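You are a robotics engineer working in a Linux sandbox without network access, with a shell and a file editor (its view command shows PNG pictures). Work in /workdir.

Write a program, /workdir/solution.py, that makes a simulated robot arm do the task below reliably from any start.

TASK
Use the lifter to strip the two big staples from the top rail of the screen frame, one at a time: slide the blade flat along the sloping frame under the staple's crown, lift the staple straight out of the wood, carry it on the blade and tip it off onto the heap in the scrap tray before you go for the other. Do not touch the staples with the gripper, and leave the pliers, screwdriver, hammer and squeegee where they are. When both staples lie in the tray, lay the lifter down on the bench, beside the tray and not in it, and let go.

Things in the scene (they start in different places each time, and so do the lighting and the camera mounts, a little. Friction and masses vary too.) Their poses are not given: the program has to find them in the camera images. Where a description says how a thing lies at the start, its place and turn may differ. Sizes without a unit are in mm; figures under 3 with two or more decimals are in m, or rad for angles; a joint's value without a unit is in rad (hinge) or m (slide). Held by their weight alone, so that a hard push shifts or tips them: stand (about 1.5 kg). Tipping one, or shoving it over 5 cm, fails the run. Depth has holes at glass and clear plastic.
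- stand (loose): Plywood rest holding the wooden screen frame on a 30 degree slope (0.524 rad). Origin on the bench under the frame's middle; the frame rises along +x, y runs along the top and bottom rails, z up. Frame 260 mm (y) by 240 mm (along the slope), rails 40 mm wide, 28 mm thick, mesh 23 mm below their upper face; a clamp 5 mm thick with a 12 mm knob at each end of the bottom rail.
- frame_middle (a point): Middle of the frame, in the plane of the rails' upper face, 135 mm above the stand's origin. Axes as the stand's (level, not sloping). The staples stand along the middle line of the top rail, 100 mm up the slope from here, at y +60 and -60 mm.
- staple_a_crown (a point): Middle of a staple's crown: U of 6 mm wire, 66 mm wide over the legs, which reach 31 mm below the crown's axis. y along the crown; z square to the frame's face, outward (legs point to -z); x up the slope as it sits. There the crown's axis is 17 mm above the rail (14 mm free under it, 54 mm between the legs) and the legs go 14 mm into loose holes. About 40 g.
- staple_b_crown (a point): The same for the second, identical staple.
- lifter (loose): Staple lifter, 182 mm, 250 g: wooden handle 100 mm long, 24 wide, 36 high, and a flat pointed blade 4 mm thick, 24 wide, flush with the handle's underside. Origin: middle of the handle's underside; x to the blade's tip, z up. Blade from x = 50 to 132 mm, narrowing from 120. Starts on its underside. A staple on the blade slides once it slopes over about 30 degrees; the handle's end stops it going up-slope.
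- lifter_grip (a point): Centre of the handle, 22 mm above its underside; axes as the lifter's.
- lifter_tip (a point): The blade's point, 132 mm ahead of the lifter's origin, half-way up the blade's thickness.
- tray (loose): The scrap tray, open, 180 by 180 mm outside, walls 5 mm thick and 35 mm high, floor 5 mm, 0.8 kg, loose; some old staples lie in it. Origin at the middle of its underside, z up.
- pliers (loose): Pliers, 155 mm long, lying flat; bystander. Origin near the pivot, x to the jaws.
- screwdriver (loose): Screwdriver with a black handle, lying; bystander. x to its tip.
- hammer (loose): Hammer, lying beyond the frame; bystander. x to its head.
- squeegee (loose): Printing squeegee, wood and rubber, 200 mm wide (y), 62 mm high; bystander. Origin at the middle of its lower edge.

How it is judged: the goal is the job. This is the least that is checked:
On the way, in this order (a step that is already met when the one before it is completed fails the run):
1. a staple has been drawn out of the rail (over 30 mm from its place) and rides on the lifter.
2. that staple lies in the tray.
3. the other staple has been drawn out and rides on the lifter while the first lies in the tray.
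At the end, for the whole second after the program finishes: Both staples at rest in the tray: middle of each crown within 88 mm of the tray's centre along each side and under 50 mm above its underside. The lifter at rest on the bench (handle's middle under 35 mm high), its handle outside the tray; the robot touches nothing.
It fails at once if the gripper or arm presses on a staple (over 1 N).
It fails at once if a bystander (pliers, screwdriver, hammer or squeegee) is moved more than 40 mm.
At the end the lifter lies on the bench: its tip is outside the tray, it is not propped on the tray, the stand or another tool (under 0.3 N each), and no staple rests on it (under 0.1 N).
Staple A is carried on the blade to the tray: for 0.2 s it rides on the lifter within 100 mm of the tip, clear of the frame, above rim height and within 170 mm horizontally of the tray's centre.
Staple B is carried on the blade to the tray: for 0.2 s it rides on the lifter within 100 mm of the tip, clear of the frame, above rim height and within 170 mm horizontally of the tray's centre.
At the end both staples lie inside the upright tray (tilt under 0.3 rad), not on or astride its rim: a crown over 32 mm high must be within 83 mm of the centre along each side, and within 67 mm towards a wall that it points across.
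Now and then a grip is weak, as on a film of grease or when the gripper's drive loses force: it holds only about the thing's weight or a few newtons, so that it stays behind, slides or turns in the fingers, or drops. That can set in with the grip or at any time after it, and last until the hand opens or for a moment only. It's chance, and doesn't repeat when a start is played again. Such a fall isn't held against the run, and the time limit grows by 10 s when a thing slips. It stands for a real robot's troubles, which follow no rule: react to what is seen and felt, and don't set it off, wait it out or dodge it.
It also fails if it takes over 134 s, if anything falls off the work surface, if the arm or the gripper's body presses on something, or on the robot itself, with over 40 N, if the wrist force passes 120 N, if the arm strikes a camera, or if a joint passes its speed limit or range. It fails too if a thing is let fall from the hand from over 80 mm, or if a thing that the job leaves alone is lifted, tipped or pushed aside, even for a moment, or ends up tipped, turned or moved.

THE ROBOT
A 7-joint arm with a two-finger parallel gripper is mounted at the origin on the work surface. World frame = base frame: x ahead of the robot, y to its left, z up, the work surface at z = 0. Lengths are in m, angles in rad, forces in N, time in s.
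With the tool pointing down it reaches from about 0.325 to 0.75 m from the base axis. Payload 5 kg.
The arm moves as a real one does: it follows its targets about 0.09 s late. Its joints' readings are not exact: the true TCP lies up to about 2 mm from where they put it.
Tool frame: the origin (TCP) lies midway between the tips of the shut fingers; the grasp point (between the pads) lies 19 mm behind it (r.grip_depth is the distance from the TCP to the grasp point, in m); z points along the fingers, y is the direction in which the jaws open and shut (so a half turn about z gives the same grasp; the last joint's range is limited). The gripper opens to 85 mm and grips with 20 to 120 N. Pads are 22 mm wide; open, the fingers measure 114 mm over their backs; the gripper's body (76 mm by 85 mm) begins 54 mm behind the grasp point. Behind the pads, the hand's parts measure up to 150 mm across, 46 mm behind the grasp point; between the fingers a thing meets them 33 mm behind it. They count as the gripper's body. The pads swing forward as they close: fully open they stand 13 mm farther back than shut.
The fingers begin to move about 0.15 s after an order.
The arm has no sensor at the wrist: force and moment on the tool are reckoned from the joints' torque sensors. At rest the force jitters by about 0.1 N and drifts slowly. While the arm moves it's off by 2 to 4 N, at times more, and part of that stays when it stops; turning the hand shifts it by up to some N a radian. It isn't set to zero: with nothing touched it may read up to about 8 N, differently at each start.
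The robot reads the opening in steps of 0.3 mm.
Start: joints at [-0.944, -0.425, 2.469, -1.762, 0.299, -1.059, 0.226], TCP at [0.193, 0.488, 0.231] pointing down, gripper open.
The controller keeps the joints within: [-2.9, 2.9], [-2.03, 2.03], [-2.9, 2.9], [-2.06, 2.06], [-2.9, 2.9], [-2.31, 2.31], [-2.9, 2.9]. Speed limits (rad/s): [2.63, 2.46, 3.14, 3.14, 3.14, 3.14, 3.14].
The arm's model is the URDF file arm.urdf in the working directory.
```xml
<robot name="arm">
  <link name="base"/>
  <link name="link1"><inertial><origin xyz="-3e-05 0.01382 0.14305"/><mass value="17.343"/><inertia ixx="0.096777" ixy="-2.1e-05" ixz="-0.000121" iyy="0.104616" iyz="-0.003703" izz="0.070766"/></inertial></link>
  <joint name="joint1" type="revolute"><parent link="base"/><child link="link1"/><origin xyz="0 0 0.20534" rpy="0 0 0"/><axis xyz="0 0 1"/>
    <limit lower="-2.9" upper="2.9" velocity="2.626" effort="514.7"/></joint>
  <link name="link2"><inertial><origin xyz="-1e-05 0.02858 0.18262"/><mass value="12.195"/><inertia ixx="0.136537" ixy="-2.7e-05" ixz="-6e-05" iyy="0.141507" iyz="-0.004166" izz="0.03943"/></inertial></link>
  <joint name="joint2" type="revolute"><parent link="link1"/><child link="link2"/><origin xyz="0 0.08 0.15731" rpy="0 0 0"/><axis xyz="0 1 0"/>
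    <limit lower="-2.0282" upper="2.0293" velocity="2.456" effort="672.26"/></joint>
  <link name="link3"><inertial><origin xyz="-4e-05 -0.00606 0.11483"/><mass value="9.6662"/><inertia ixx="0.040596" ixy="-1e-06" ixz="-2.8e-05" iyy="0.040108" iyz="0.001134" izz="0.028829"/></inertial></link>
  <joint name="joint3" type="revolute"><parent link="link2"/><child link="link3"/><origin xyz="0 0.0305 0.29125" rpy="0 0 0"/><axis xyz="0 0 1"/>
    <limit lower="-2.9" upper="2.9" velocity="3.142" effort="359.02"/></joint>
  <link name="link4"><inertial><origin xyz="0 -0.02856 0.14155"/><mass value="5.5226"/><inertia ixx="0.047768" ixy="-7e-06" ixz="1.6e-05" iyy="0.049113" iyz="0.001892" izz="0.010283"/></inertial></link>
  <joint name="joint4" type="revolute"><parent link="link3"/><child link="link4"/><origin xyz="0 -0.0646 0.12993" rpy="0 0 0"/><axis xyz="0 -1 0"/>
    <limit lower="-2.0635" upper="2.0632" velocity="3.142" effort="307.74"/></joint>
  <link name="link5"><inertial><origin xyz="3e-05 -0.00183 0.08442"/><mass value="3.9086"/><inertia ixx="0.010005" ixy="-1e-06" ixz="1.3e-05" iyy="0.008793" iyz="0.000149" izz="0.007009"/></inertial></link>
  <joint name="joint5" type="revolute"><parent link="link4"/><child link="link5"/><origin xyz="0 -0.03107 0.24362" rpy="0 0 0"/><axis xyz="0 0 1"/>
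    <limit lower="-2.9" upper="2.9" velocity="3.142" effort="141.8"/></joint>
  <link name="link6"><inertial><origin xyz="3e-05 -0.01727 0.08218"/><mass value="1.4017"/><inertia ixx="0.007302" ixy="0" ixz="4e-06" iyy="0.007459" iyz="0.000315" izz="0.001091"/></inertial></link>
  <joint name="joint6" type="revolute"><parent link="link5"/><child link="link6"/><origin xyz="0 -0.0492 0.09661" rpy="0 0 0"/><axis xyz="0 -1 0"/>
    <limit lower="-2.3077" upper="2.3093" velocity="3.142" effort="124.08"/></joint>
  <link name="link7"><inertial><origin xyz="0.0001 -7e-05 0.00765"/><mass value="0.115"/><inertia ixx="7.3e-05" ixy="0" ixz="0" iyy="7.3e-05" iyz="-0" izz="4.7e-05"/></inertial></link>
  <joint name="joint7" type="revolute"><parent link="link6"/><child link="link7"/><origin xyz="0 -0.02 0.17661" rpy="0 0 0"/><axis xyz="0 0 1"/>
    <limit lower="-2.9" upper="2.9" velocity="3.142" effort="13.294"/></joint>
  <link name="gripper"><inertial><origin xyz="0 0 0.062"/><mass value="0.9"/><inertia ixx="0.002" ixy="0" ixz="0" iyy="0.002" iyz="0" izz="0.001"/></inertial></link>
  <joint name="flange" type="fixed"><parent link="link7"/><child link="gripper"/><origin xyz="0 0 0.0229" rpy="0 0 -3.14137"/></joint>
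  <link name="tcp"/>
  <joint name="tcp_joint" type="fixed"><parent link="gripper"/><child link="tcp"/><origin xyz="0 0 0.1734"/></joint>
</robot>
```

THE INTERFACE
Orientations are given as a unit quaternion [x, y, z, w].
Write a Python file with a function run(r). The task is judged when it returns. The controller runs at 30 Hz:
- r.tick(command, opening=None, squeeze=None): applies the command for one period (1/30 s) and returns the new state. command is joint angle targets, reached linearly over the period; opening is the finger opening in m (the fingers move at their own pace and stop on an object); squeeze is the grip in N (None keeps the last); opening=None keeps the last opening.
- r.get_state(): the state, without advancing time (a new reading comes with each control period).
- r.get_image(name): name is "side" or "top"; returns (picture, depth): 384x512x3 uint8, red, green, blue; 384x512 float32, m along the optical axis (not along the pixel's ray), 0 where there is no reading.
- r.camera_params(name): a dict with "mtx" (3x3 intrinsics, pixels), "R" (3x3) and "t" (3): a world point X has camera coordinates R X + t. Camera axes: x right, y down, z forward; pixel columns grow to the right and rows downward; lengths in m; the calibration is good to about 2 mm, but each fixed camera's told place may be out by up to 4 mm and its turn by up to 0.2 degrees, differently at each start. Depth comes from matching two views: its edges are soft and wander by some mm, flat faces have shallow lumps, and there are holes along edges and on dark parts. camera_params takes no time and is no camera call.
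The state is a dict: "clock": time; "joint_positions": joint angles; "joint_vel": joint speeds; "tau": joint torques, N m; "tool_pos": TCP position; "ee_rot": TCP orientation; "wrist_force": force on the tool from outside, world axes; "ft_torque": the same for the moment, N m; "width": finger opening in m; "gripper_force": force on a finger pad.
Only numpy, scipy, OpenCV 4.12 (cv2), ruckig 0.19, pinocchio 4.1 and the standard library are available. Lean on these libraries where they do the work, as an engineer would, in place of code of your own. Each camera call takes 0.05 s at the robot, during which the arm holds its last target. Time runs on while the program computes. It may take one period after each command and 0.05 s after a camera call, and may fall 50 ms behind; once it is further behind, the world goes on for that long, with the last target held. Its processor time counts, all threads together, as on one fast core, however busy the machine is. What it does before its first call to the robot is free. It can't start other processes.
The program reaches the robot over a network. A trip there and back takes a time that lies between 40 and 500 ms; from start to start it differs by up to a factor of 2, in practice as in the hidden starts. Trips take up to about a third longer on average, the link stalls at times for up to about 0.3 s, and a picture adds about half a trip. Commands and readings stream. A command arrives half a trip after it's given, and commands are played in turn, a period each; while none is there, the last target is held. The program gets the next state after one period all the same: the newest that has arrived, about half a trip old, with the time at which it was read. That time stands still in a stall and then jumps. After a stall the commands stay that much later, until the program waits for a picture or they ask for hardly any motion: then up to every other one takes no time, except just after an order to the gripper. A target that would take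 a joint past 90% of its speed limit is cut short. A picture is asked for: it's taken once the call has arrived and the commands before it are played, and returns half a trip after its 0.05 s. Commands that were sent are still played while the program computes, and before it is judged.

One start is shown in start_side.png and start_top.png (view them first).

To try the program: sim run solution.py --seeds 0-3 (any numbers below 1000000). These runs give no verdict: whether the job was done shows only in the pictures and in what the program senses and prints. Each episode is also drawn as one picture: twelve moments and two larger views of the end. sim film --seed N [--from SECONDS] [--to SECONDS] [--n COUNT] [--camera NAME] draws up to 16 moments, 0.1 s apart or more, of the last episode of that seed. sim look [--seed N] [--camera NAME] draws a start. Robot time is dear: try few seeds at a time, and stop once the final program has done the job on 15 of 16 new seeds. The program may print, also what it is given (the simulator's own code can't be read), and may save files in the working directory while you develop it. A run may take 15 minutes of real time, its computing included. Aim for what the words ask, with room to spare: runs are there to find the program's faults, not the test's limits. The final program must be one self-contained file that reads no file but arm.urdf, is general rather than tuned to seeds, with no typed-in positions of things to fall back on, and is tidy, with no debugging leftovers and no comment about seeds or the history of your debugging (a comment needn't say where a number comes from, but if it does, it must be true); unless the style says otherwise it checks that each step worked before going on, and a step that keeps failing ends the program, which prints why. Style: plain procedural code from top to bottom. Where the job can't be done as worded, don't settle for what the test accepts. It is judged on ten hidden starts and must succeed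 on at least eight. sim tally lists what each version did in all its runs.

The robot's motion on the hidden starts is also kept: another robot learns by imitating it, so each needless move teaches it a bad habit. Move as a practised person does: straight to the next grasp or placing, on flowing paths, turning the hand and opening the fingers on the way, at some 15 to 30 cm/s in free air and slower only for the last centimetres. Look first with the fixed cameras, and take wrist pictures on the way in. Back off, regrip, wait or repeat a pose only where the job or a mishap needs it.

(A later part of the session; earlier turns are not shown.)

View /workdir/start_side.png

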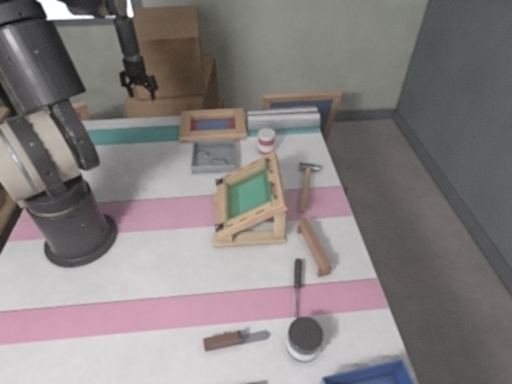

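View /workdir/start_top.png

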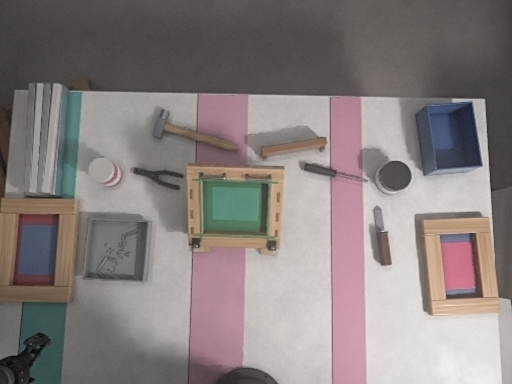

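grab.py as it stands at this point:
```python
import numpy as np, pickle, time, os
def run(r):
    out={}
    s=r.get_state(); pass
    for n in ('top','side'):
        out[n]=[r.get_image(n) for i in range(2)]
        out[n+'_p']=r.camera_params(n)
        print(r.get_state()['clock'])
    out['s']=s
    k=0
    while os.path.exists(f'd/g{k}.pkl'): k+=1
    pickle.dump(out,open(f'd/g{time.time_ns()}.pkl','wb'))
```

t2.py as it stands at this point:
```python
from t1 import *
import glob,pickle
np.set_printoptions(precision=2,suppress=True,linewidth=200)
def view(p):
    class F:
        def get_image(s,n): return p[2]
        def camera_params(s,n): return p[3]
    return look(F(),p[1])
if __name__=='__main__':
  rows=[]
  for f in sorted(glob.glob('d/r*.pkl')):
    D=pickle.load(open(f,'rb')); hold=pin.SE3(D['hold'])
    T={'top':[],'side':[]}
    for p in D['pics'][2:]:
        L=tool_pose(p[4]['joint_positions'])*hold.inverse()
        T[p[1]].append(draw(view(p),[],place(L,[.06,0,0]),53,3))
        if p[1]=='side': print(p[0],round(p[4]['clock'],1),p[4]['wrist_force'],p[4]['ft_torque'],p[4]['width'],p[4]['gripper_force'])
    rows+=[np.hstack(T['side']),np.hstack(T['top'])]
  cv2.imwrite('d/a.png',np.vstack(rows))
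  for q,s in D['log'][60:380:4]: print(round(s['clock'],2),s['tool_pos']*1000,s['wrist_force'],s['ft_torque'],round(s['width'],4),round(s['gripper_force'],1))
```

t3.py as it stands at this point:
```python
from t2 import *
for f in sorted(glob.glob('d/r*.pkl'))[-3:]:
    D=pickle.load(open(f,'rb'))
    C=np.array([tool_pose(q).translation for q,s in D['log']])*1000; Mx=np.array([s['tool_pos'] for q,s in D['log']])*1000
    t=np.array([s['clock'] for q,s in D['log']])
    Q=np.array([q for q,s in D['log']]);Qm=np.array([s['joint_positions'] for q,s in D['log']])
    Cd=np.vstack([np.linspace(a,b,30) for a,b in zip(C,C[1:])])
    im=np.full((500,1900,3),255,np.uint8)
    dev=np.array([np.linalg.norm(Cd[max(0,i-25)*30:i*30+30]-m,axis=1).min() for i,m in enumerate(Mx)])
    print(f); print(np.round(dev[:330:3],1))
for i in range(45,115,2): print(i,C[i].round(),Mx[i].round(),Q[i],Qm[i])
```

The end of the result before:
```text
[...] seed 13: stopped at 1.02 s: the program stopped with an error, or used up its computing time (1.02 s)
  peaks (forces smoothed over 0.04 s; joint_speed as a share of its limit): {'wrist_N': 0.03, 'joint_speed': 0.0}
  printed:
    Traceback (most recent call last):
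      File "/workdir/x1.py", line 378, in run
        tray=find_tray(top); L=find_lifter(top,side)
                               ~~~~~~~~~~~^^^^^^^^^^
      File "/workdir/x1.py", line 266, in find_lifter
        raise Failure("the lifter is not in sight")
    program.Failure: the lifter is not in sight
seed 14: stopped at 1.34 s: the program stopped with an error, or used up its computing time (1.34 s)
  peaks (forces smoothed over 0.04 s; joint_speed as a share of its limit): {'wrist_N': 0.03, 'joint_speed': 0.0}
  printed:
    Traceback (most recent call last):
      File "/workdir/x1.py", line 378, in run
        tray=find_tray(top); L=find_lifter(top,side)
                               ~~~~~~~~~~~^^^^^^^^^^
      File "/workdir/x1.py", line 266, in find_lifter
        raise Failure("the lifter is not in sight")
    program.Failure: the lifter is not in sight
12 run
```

```bash
cd /workdir; ls pics; sim run grab.py --seeds 13-14 >/dev/null; cat > t3.py <<'E'
from t2 import *
for k,f in enumerate(sorted(glob.glob('d/r*.pkl'))):
    D=pickle.load(open(f,'rb'))
    w=np.array([(s['clock'],s['width']*1000,s['gripper_force'],*s['tool_pos']*1000,*s['wrist_force']) for _,s in D['log']]); i0=np.argmax(w[:,2]>80); w=w[i0:]
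    bad=np.where(w[:,2]<88)[0]
    C=np.array([tool_pose(q).translation for q,s in D['log']])*1000; Mx=np.array([s['tool_pos'] for q,s in D['log']])*1000
    Cd=np.vstack([np.linspace(a,b,30) for a,b in zip(C,C[1:])])
    dev=np.array([np.linalg.norm(Cd[max(0,i-25)*30:i*30+30]-m,axis=1).min() for i,m in enumerate(Mx)])
    print(k,f,dev.max().round(1),w[0,0],len(bad))
    if len(bad)>3: print(w[max(0,bad[0]-3):bad[0]+30])
E
python3 t3.py; sim film --seed 10 --from 6 --to 9 --n 12;  sim film --seed 11 --from 6.5 --to 15 --n 12
```

```text
film_15_0.png
film_15_1.png
film_15_2.png
film_27_10.png
film_27_11.png
film_27_12.png
film_27_3.png
film_27_4.png
film_27_5.png
film_27_6.png
film_27_7.png
film_27_8.png
film_27_9.png
0 d/r1799214416200811711.pkl 9.4 4.6833 0
1 d/r1799214416508052093.pkl 9.1 6.6083 0
2 d/r1799214417207288271.pkl 9.3 5.0833 1
3 d/r1799214615033071150.pkl 8.2 5.5417 0
4 d/r1799214616619130825.pkl 6.5 5.925 0
5 d/r1799214617214560120.pkl 12.9 6.9167 0
6 d/r1799214618666675893.pkl 6.7 6.6583 0
7 d/r1799214651268907750.pkl 6.8 6.3667 0
8 d/r1799214653608365140.pkl 7.1 6.5833 0
9 d/r1799214654314979588.pkl 5.6 5.3917 0
10 d/r1799214664550559628.pkl 7.7 6.9583 520
[[   7.01   22.32   97.11  485.87 -309.05    8.13    0.34   12.99   19.27]
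 [   7.04   22.32   98.97  485.86 -309.05    8.07    2.29    8.56   10.21]
 [   7.08   22.32   98.17  485.86 -309.05    8.07    1.05    6.4     4.85]
 [   7.1    22.88   75.22  485.86 -309.05    8.06    0.89    4.12   -0.17]
 [   7.12   23.44   30.78  485.85 -309.05    8.05    0.63    4.21   -0.05]
 [   7.16   23.71   10.2   485.86 -309.06    8.06    0.94    4.06    1.19]
 [   7.21   23.99    6.46  485.76 -309.05    8.18    1.65    3.62    0.89]
 [   7.22   23.99    6.33  485.73 -309.05    8.24    1.52    3.83    0.73]
 [   7.23   23.99    6.13  485.67 -309.05    8.42    1.27    3.52    1.2 ]
 [   7.3    23.99    5.67  484.72 -308.82   10.45    1.06    2.34    2.16]
 [   7.34   23.99    5.2   483.83 -308.5    13.27    1.2     3.51    1.34]
 [   7.36   23.99    4.95  483.53 -308.37   14.82   -0.16    3.32    1.35]
 [   7.39   23.99    4.34  483.04 -308.13   18.75    1.67    2.7     0.46]
 [   7.43   23.99    3.41  482.74 -307.81   25.29    0.85    2.11    0.06]
 [   7.47   23.71    2.96  482.75 -307.45   31.71    1.49    3.52    0.66]
 [   7.5    21.2     0.    482.95 -306.87   39.05   -0.02    2.38    0.81]
 [   7.53   15.62    0.    483.27 -306.02   47.12    0.11    3.7     0.32]
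 [   7.55   13.11    0.    483.47 -305.5    51.38   -0.67    2.25    1.14]
 [   7.58    7.53    0.    483.93 -304.25   60.2     0.73    3.95    0.54]
 [   7.63    0.84    0.    484.7  -301.81   73.85    1.58    2.94    1.21]
 [   7.67    0.      0.    485.19 -299.77   82.99    2.04    2.71    0.96]
 [   7.71    0.      0.    485.69 -296.75   94.2     1.89    3.11    1.25]
 [   7.72    0.      0.    485.86 -295.39   98.58    1.12    3.18    2.53]
 [   7.74    0.      0.    486.   -293.94  102.89    2.3     2.57    0.7 ]
 [   7.8     0.      0.    486.32 -288.19  117.38    1.26    3.76    0.12]
 [   7.83    0.      0.    486.39 -284.43  125.22    1.33    3.03    1.94]
 [   7.87    0.      0.    486.42 -280.33  132.76    0.99    1.86    2.02]
 [   7.9     0.      0.    486.4  -275.83  140.01    1.15    3.94    1.55]
 [   7.92    0.      0.    486.28 -272.08  145.26    2.2     3.28    2.42]
 [   7.96    0.      0.    486.09 -266.72  152.03    0.87    3.36    1.35]
 [   7.99    0.      0.    486.06 -261.24  158.53    1.32    2.19    1.41]
 [   8.03    0.      0.    486.15 -255.57  164.78    1.53    2.88    1.22]
 [   8.07    0.      0.    486.31 -248.    172.17    0.62    2.76    2.63]]
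11 d/r1799214691491161372.pkl 5.5 5.5833 3
12 d/r1799214691747699357.pkl 7.9 6.7 0
picture: /workdir/pics/part_0_10.png
picture: /workdir/pics/part_1_11.png
```

View /workdir/pics/part_1_11.png

```bash
cd /workdir; cat > t4.py <<'E'
from t2 import *
F=sorted(glob.glob('d/r*.pkl'))
D=pickle.load(open(F[11],'rb'))
w=np.array([(s['clock'],s['width']*1000,s['gripper_force'],*s['tool_pos']*1000,*s['wrist_force']) for _,s in D['log']]); print(w[(w[:,0]>7.1)&(w[:,0]<7.6)])
rows=[]
for f in F[3:]:
    D=pickle.load(open(f,'rb')); hold=pin.SE3(D['hold']); P=D['pics']
    T=[]
    for i in (2,5,6,8,9,11):
        p=P[i];L=tool_pose(p[4]['joint_positions'])*hold.inverse()
        T.append(draw(view(p),[(HANDLE,L),(BL,L)] if i in(2,6,8) else [],place(L,[.06,0,0]),45,2))
    T+= [cv2.resize(P[i][2][0][:,:,::-1],(240,180)) for i in (9,13)]
    rows.append(np.hstack(T))
cv2.imwrite('d/a.png',np.vstack(rows))
for g in G[12:]:
    top=look(R(g),'top');height = top.points[..., 2]
    for points, colours in blobs(top, (height > 0.016) & (warmth(top.rgb) > 0.1), 60): print(len(points),footprint(points),np.percentile(points[:,2],80))
    print()
cv2.imwrite('d/b.png',np.hstack([g['top'][0][0][:,:,::-1] for g in G[12:]]))
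E
python3 t4.py
```

View /workdir/d/a.png

View /workdir/d/b.png

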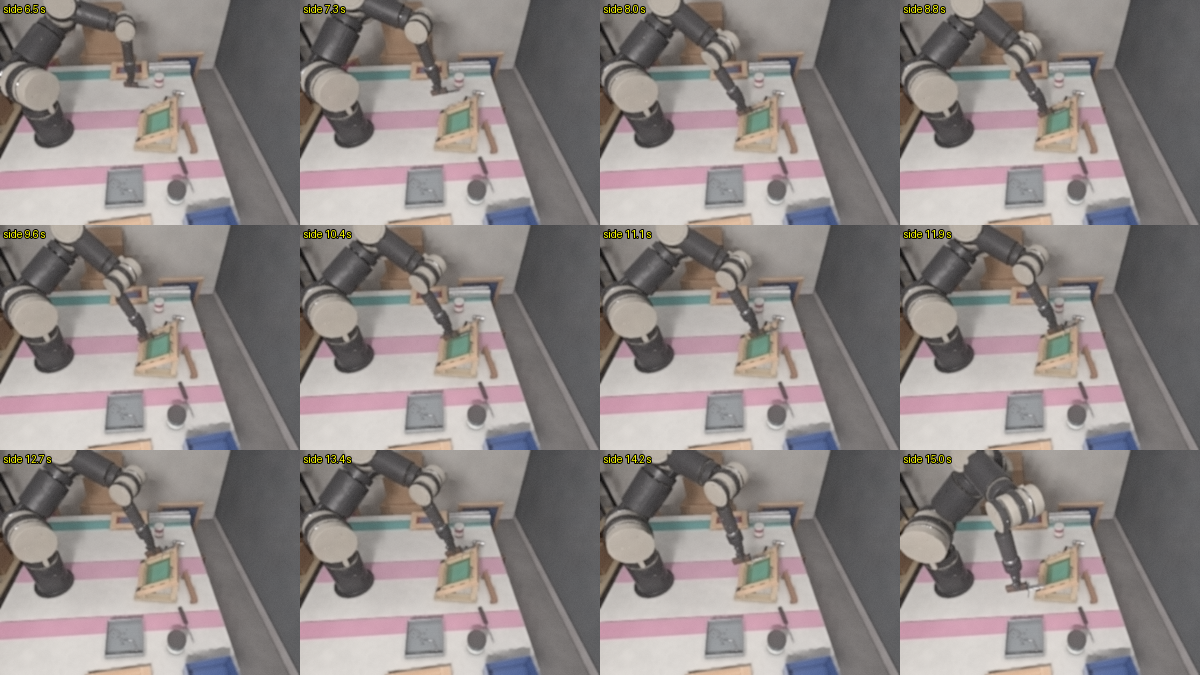

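```text
[[  7.12  22.32  98.06 522.33 144.11 205.82  -3.11   2.02  -4.67]
 [  7.15  22.32  98.06 524.97 136.   206.96  -2.69   2.53  -3.21]
 [  7.18  22.32  98.06 527.6  127.6  207.77  -5.13   2.08  -3.5 ]
 [  7.22  22.32  98.13 530.25 119.43 208.13  -2.88   2.45  -4.16]
 [  7.22  22.32  98.14 530.91 117.42 208.14  -3.2    1.73  -4.77]
 [  7.28  23.44  31.12 535.57 103.6  207.45  -3.32   2.27  -2.44]
 [  7.32  23.44  25.46 538.22  95.79 206.42  -3.25   2.01  -2.62]
 [  7.34  23.44  23.47 540.19  90.02 205.32  -1.32   1.78  -3.41]
 [  7.38  22.04 101.03 542.71  82.49 203.33  -3.4    0.66  -2.99]
 [  7.4   22.04 101.18 544.58  76.99 201.47  -2.71   1.61  -3.1 ]
 [  7.45  22.04 101.32 548.2   66.5  196.89  -3.1    3.31  -4.33]
 [  7.47  22.04 101.34 549.9   61.55 194.13  -1.7    1.31  -3.41]
 [  7.49  22.04 101.34 550.97  58.37 192.12  -2.84   1.14  -3.19]
 [  7.53  22.04 101.35 552.94  52.31 187.68  -3.04   1.14  -4.46]
 [  7.58  22.04 101.35 555.74  42.77 178.79  -2.75   1.05  -4.8 ]]
4511 (array([0.68, 0.07]), 0.4475875496864319, 0.3006322681903839, np.float64(1.429579280516246)) 0.18208694
604 (array([ 0.8 , -0.13]), 0.19972091913223267, 0.03898852318525314, np.float64(1.5874635956414813)) 0.06179447
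4532 (array([0.46, 0.63]), 0.30822691321372986, 0.2296896129846573, np.float64(3.1387033901231662)) 0.032638095
3923 (array([ 0.43, -0.63]), 0.28160133957862854, 0.21113644540309906, np.float64(0.06519247739756642)) 0.029042745
188 (array([0.45, 0.29]), 0.08240863680839539, 0.022033914923667908, np.float64(0.019672608686036406)) 0.034478854

458 (array([0.76, 0.15]), 0.23449261486530304, 0.04548922926187515, np.float64(1.0082349718165204)) 0.0252352
655 (array([ 0.81, -0.15]), 0.21166767179965973, 0.0420772060751915, np.float64(1.6928757559998049)) 0.060406137
4037 (array([ 0.58, -0.  ]), 0.2870636582374573, 0.24152182042598724, np.float64(1.6924475113741417)) 0.1850874
4315 (array([0.45, 0.63]), 0.30579984188079834, 0.2282097488641739, np.float64(0.007342223293388623)) 0.030056095
3942 (array([ 0.42, -0.63]), 0.2883574664592743, 0.2077222615480423, np.float64(0.05948584333017702)) 0.03185294
187 (array([ 0.44, -0.37]), 0.08590572327375412, 0.026119831949472427, np.float64(0.11347031157279329)) 0.034961842
```

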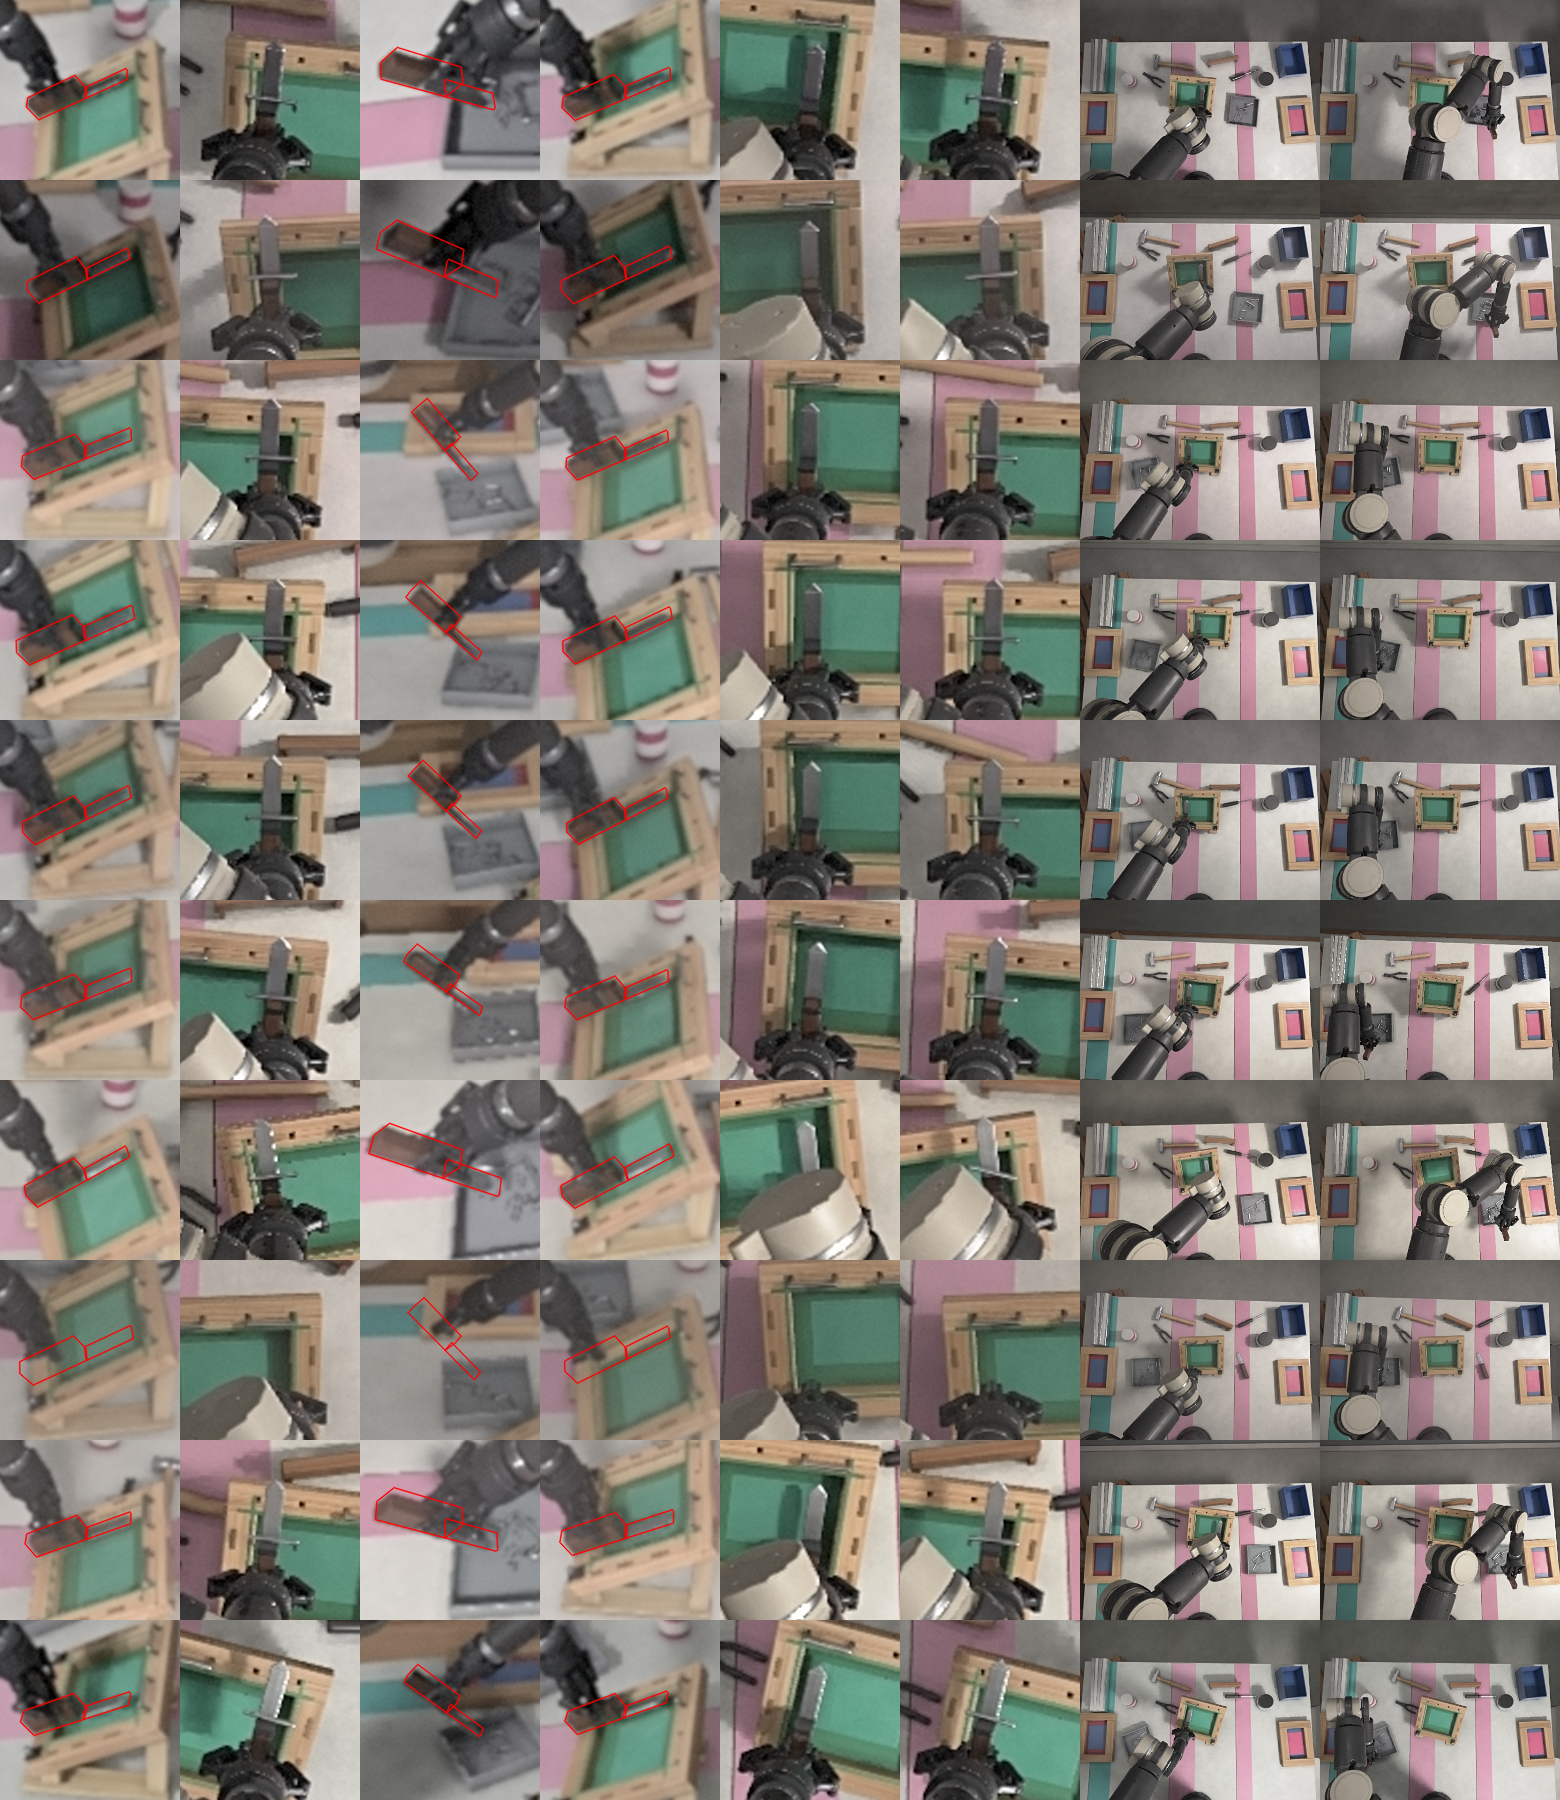

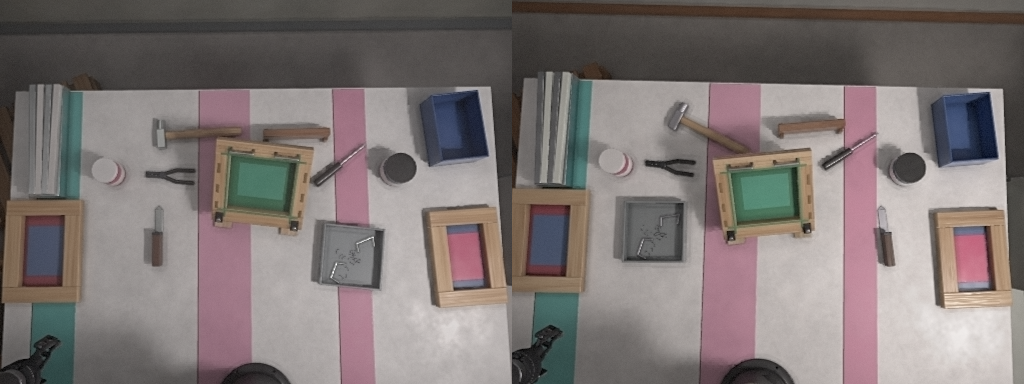

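```bash
cd /workdir; cat > e1.py <<'E'
from t2 import *
def tint(rgb):
    return (rgb[..., [0, 2]] - rgb[..., 1:2]) / (rgb.sum(axis=-1, keepdims=True) + 15)
def steel(view,start):
    """+1 where something colourless covers a coloured background, -1 where the colour still shows."""
    now,before=tint(view.rgb),tint(cv2.blur(start.rgb,(2,2),anchor=(0,0)) if 0 else start.rgb)
    power=(before**2).sum(-1)
    return np.clip((power-2*(now*before).sum(-1))/(power+0.03**2),-1,1)
BLADE=np.vstack([grid(np.linspace(.056,.118,16),[-.009,-.003,.003,.009],[.003]),[[.123,-.004,.003],[.123,.004,.003],[.128,0,.003]]])
def blade_offset(view,start,L):
    ev=steel(view,start)
    trials=grid(np.arange(-.012,.0121,.003),np.arange(-.015,.0151,.001),np.arange(-.2,.201,.04))
    pts=BLADE[None]+np.stack([trials[:,:1]+0*BLADE[:,0],0*trials[:,:1]+0*BLADE[:,0],trials[:,1:2]+trials[:,2:]*(BLADE[:,0]-.1)],-1)
    px=project(view,place(L,pts)).astype(np.float32)
    sc=cv2.remap(ev,px,None,cv2.INTER_LINEAR).mean(1)
    w=np.exp((sc-sc.max())/.02); return (w@trials/w.sum())*[1000,1000,1],sc.max(),sc[len(sc)//2]
def on_blade(view,start,L):
    ev=steel(view,start)
    xs=np.arange(.034,.135,.003); ys=np.arange(-.042,.0421,.003)
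    m=sample(ev,project(view,place(L,grid(xs,ys,[.007])))).reshape(len(xs),len(ys))
    ridge=m[3:-3]-np.maximum(m[:-6],m[6:])
    sides=[ridge[:,(sg*ys>.017)&(sg*ys<.031)].mean(1).max() for sg in(1,-1)]
    return np.array(sides)
def in_rail(view,frame,y):
    w=warmth(view.rgb); out=[]
    for sg in (1,-1):
        pts=grid([.1],y+sg*np.linspace(.019,.028,4),[.017])
        ref=pts+[.017,0,0]
        out.append(sample(w,project(view,place(frame,ref))).mean()-sample(w,project(view,place(frame,pts))).mean())
    return np.array(out)
def load(f):
    D=pickle.load(open(f,'rb')); hold=pin.SE3(D['hold']); P=D['pics']
    V=[view(p) for p in P]; frame,sh=find_frame(V[1],V[0]); V=[shifted(v,sh[p[1]]) for v,p in zip(V,P)]
    Ls=[tool_pose(p[4]['joint_positions'])*hold.inverse() for p in P]
    return V,Ls,frame,find_tray(V[1])
if __name__=='__main__':
 T=[]
 for k,f in enumerate(sorted(glob.glob('d/r*.pkl'))):
    V,Ls,frame,tray=load(f); row=[]
    for i in (2,8):
        y=(frame.inverse()*Ls[i]).translation[1]
        a,b=blade_offset(V[i],V[0],Ls[i]),blade_offset(V[i+2],V[0],Ls[i+2])
        print(k,'%+.2f'%y,'aim',a[0],np.array(a[1:]),'out',b[0],np.array(b[1:]),'blade',on_blade(V[i+3],V[1],Ls[i+3]),'neg',on_blade(V[i+1],V[1],Ls[i+1]),'rail',in_rail(V[1],frame,y),in_rail(V[i+1],frame,y),in_rail(V[i+3],frame,y))
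        v=V[i]._replace(rgb=np.repeat((steel(V[i],V[0])[...,None]+1)*127,3,-1))
        row.append(draw(v,[(BL,Ls[i])],place(Ls[i],[.08,0,0]),30,4))
    T.append(np.vstack(row))
 cv2.imwrite('d/a.png',np.vstack([np.hstack(T[:6]),np.hstack(T[7:13])]))
E
python3 e1.py
```

View /workdir/d/a.png

```text
0 +0.06 aim [-3.23 -1.27  0.02] [0.15 0.13] out [ 2.42 11.79 -0.13] [-0.06 -0.35] blade [0.24 0.75] neg [0.1  0.04] rail [0.04 0.03] [0.05 0.04] [0.04 0.02]
0 -0.06 aim [-10.62  -0.68  -0.07] [0.58 0.48] out [-11.5    6.1   -0.09] [0.59 0.32] blade [0.4  0.75] neg [0.04 0.07] rail [0.02 0.06] [0.04 0.07] [0.03 0.03]
1 -0.06 aim [-7.38  1.18  0.03] [0.49 0.45] out [-10.04   7.58  -0.11] [0.35 0.14] blade [0.04 0.24] neg [0.04 0.02] rail [0.01 0.05] [0.04 0.05] [0.02 0.02]
1 +0.06 aim [-5.16  0.08  0.03] [0.55 0.52] out [-4.13 13.4  -0.14] [-0.05 -0.45] blade [0.19 0.33] neg [0.12 0.06] rail [0.04 0.04] [0.05 0.04] [0.03 0.  ]
2 +0.06 aim [-5.86 -0.91 -0.03] [0.46 0.43] out [ 1.98 12.83 -0.01] [-0.07 -0.34] blade [0.2  0.52] neg [0.08 0.03] rail [0.04 0.04] [0.04 0.03] [0.04 0.  ]
2 -0.06 aim [-8.32 -0.68 -0.01] [0.63 0.59] out [-11.35  -1.01  -0.03] [0.66 0.5 ] blade [0.48 0.92] neg [0.02 0.03] rail [0.04 0.06] [0.05 0.07] [0.01 0.02]
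3 +0.06 aim [-5.76 -1.08 -0.02] [0.16 0.13] out [-1.17  3.68  0.08] [-0.01 -0.04] blade [0.21 0.35] neg [0.07 0.03] rail [0.05 0.05] [0.05 0.06] [0.04 0.01]
3 -0.06 aim [-9.92 -0.33 -0.08] [0.37 0.29] out [-11.37   5.88  -0.09] [0.8  0.47] blade [0.39 0.82] neg [0.02 0.07] rail [0.03 0.06] [0.03 0.05] [0.01 0.01]
4 +0.06 aim [ 6.79 -2.85 -0.02] [0.62 0.55] out [10.94 -3.67 -0.13] [-0.45 -0.6 ] blade [0.52 0.9 ] neg [0.14 0.02] rail [0.06 0.07] [0.06 0.07] [0.03 0.03]
4 -0.06 aim [-8.11 -1.51 -0.06] [0.81 0.75] out [-11.64   7.6   -0.08] [0.76 0.47] blade [0.75 0.71] neg [0.03 0.04] rail [0.08 0.09] [0.08 0.09] [0.02 0.03]
5 -0.06 aim [-9.76  1.22 -0.06] [0.59 0.52] out [-11.45   8.09  -0.05] [0.68 0.33] blade [0.43 0.87] neg [0.   0.03] rail [0.04 0.04] [0.05 0.04] [0.01 0.01]
5 +0.06 aim [-5.97 -1.07 -0.  ] [0.29 0.27] out [ 1.6  10.51  0.03] [-0.26 -0.36] blade [0.1  0.63] neg [0.   0.01] rail [0.03 0.05] [0.03 0.05] [0.03 0.01]
6 -0.06 aim [-7.49 -2.49 -0.  ] [0.62 0.57] out [-11.27   4.12  -0.06] [0.65 0.46] blade [0.15 0.65] neg [0.01 0.03] rail [0.03 0.02] [0.03 0.02] [-0.01  0.01]
6 +0.06 aim [-6.31 -5.64  0.02] [0.16 0.03] out [-1.18  9.48  0.08] [ 0.08 -0.06] blade [0.26 0.27] neg [0.04 0.02] rail [0.05 0.05] [0.04 0.05] [ 0.02 -0.  ]
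7 -0.06 aim [-10.01   1.2   -0.05] [0.47 0.4 ] out [-11.69   7.4   -0.09] [0.47 0.16] blade [0.36 1.1 ] neg [0.01 0.04] rail [0.05 0.07] [0.05 0.07] [0.01 0.03]
7 +0.06 aim [-6.85 -1.41 -0.03] [0.13 0.09] out [ 9.77 14.22 -0.12] [-0.26 -0.61] blade [0.25 0.6 ] neg [0.04 0.02] rail [0.02 0.02] [0.02 0.02] [ 0.01 -0.  ]
8 -0.06 aim [-10.18  -1.72  -0.06] [0.8  0.71] out [-11.29   4.24  -0.05] [0.69 0.49] blade [0.37 0.64] neg [0.03 0.04] rail [0.07 0.1 ] [0.08 0.1 ] [0.01 0.02]
8 +0.06 aim [-4.18 -3.9   0.01] [0.28 0.22] out [ 5.26 11.31  0.02] [-0.12 -0.25] blade [0.34 0.64] neg [0.13 0.02] rail [0.09 0.08] [0.09 0.08] [0.05 0.02]
9 +0.06 aim [-5.46  0.58  0.01] [0.36 0.34] out [0.27 5.44 0.05] [0.18 0.12] blade [0.29 0.46] neg [0.16 0.01] rail [0.06 0.01] [0.07 0.02] [0.03 0.02]
9 -0.06 aim [-9.7   0.11 -0.06] [0.56 0.49] out [-10.78   6.62  -0.09] [0.7  0.49] blade [0.02 0.79] neg [0.04 0.05] rail [0.01 0.03] [0.   0.03] [0.02 0.03]
10 -0.06 aim [ 2.75 -8.84  0.04] [-0.83 -0.9 ] out [ 6.41 -6.53  0.04] [-0.76 -0.84] blade [0.23 0.23] neg [0.02 0.03] rail [0.06 0.08] [0.07 0.08] [0.06 0.08]
10 +0.06 aim [ 1.02  1.65 -0.01] [-0.8  -0.81] out [ 0.91 13.77 -0.1 ] [-0.18 -0.52] blade [0.12 0.18] neg [0.   0.01] rail [0.06 0.07] [0.06 0.07] [0.06 0.08]
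11 +0.06 aim [-5.83 -4.84  0.  ] [0.12 0.02] out [-0.59 12.11  0.11] [-0.03 -0.24] blade [0.38 0.58] neg [0.13 0.03] rail [0.06 0.01] [0.06 0.02] [0.02 0.  ]
11 -0.06 aim [-9.62 -2.22 -0.04] [0.68 0.59] out [-11.35   5.06  -0.02] [0.74 0.53] blade [0.45 1.07] neg [0.01 0.04] rail [0.01 0.04] [0.06 0.06] [0. 0.]
12 -0.06 aim [-9.36  5.7  -0.09] [0.49 0.31] out [-10.47   5.72  -0.09] [0.75 0.5 ] blade [0.19 0.93] neg [0.04 0.01] rail [0.02 0.05] [0.02 0.05] [0.01 0.02]
12 +0.06 aim [-4.68  3.97 -0.03] [0.29 0.17] out [0.65 9.09 0.01] [-0.06 -0.11] blade [0.32 0.45] neg [0.05 0.02] rail [0.07 0.06] [0.07 0.06] [0.05 0.  ]
```

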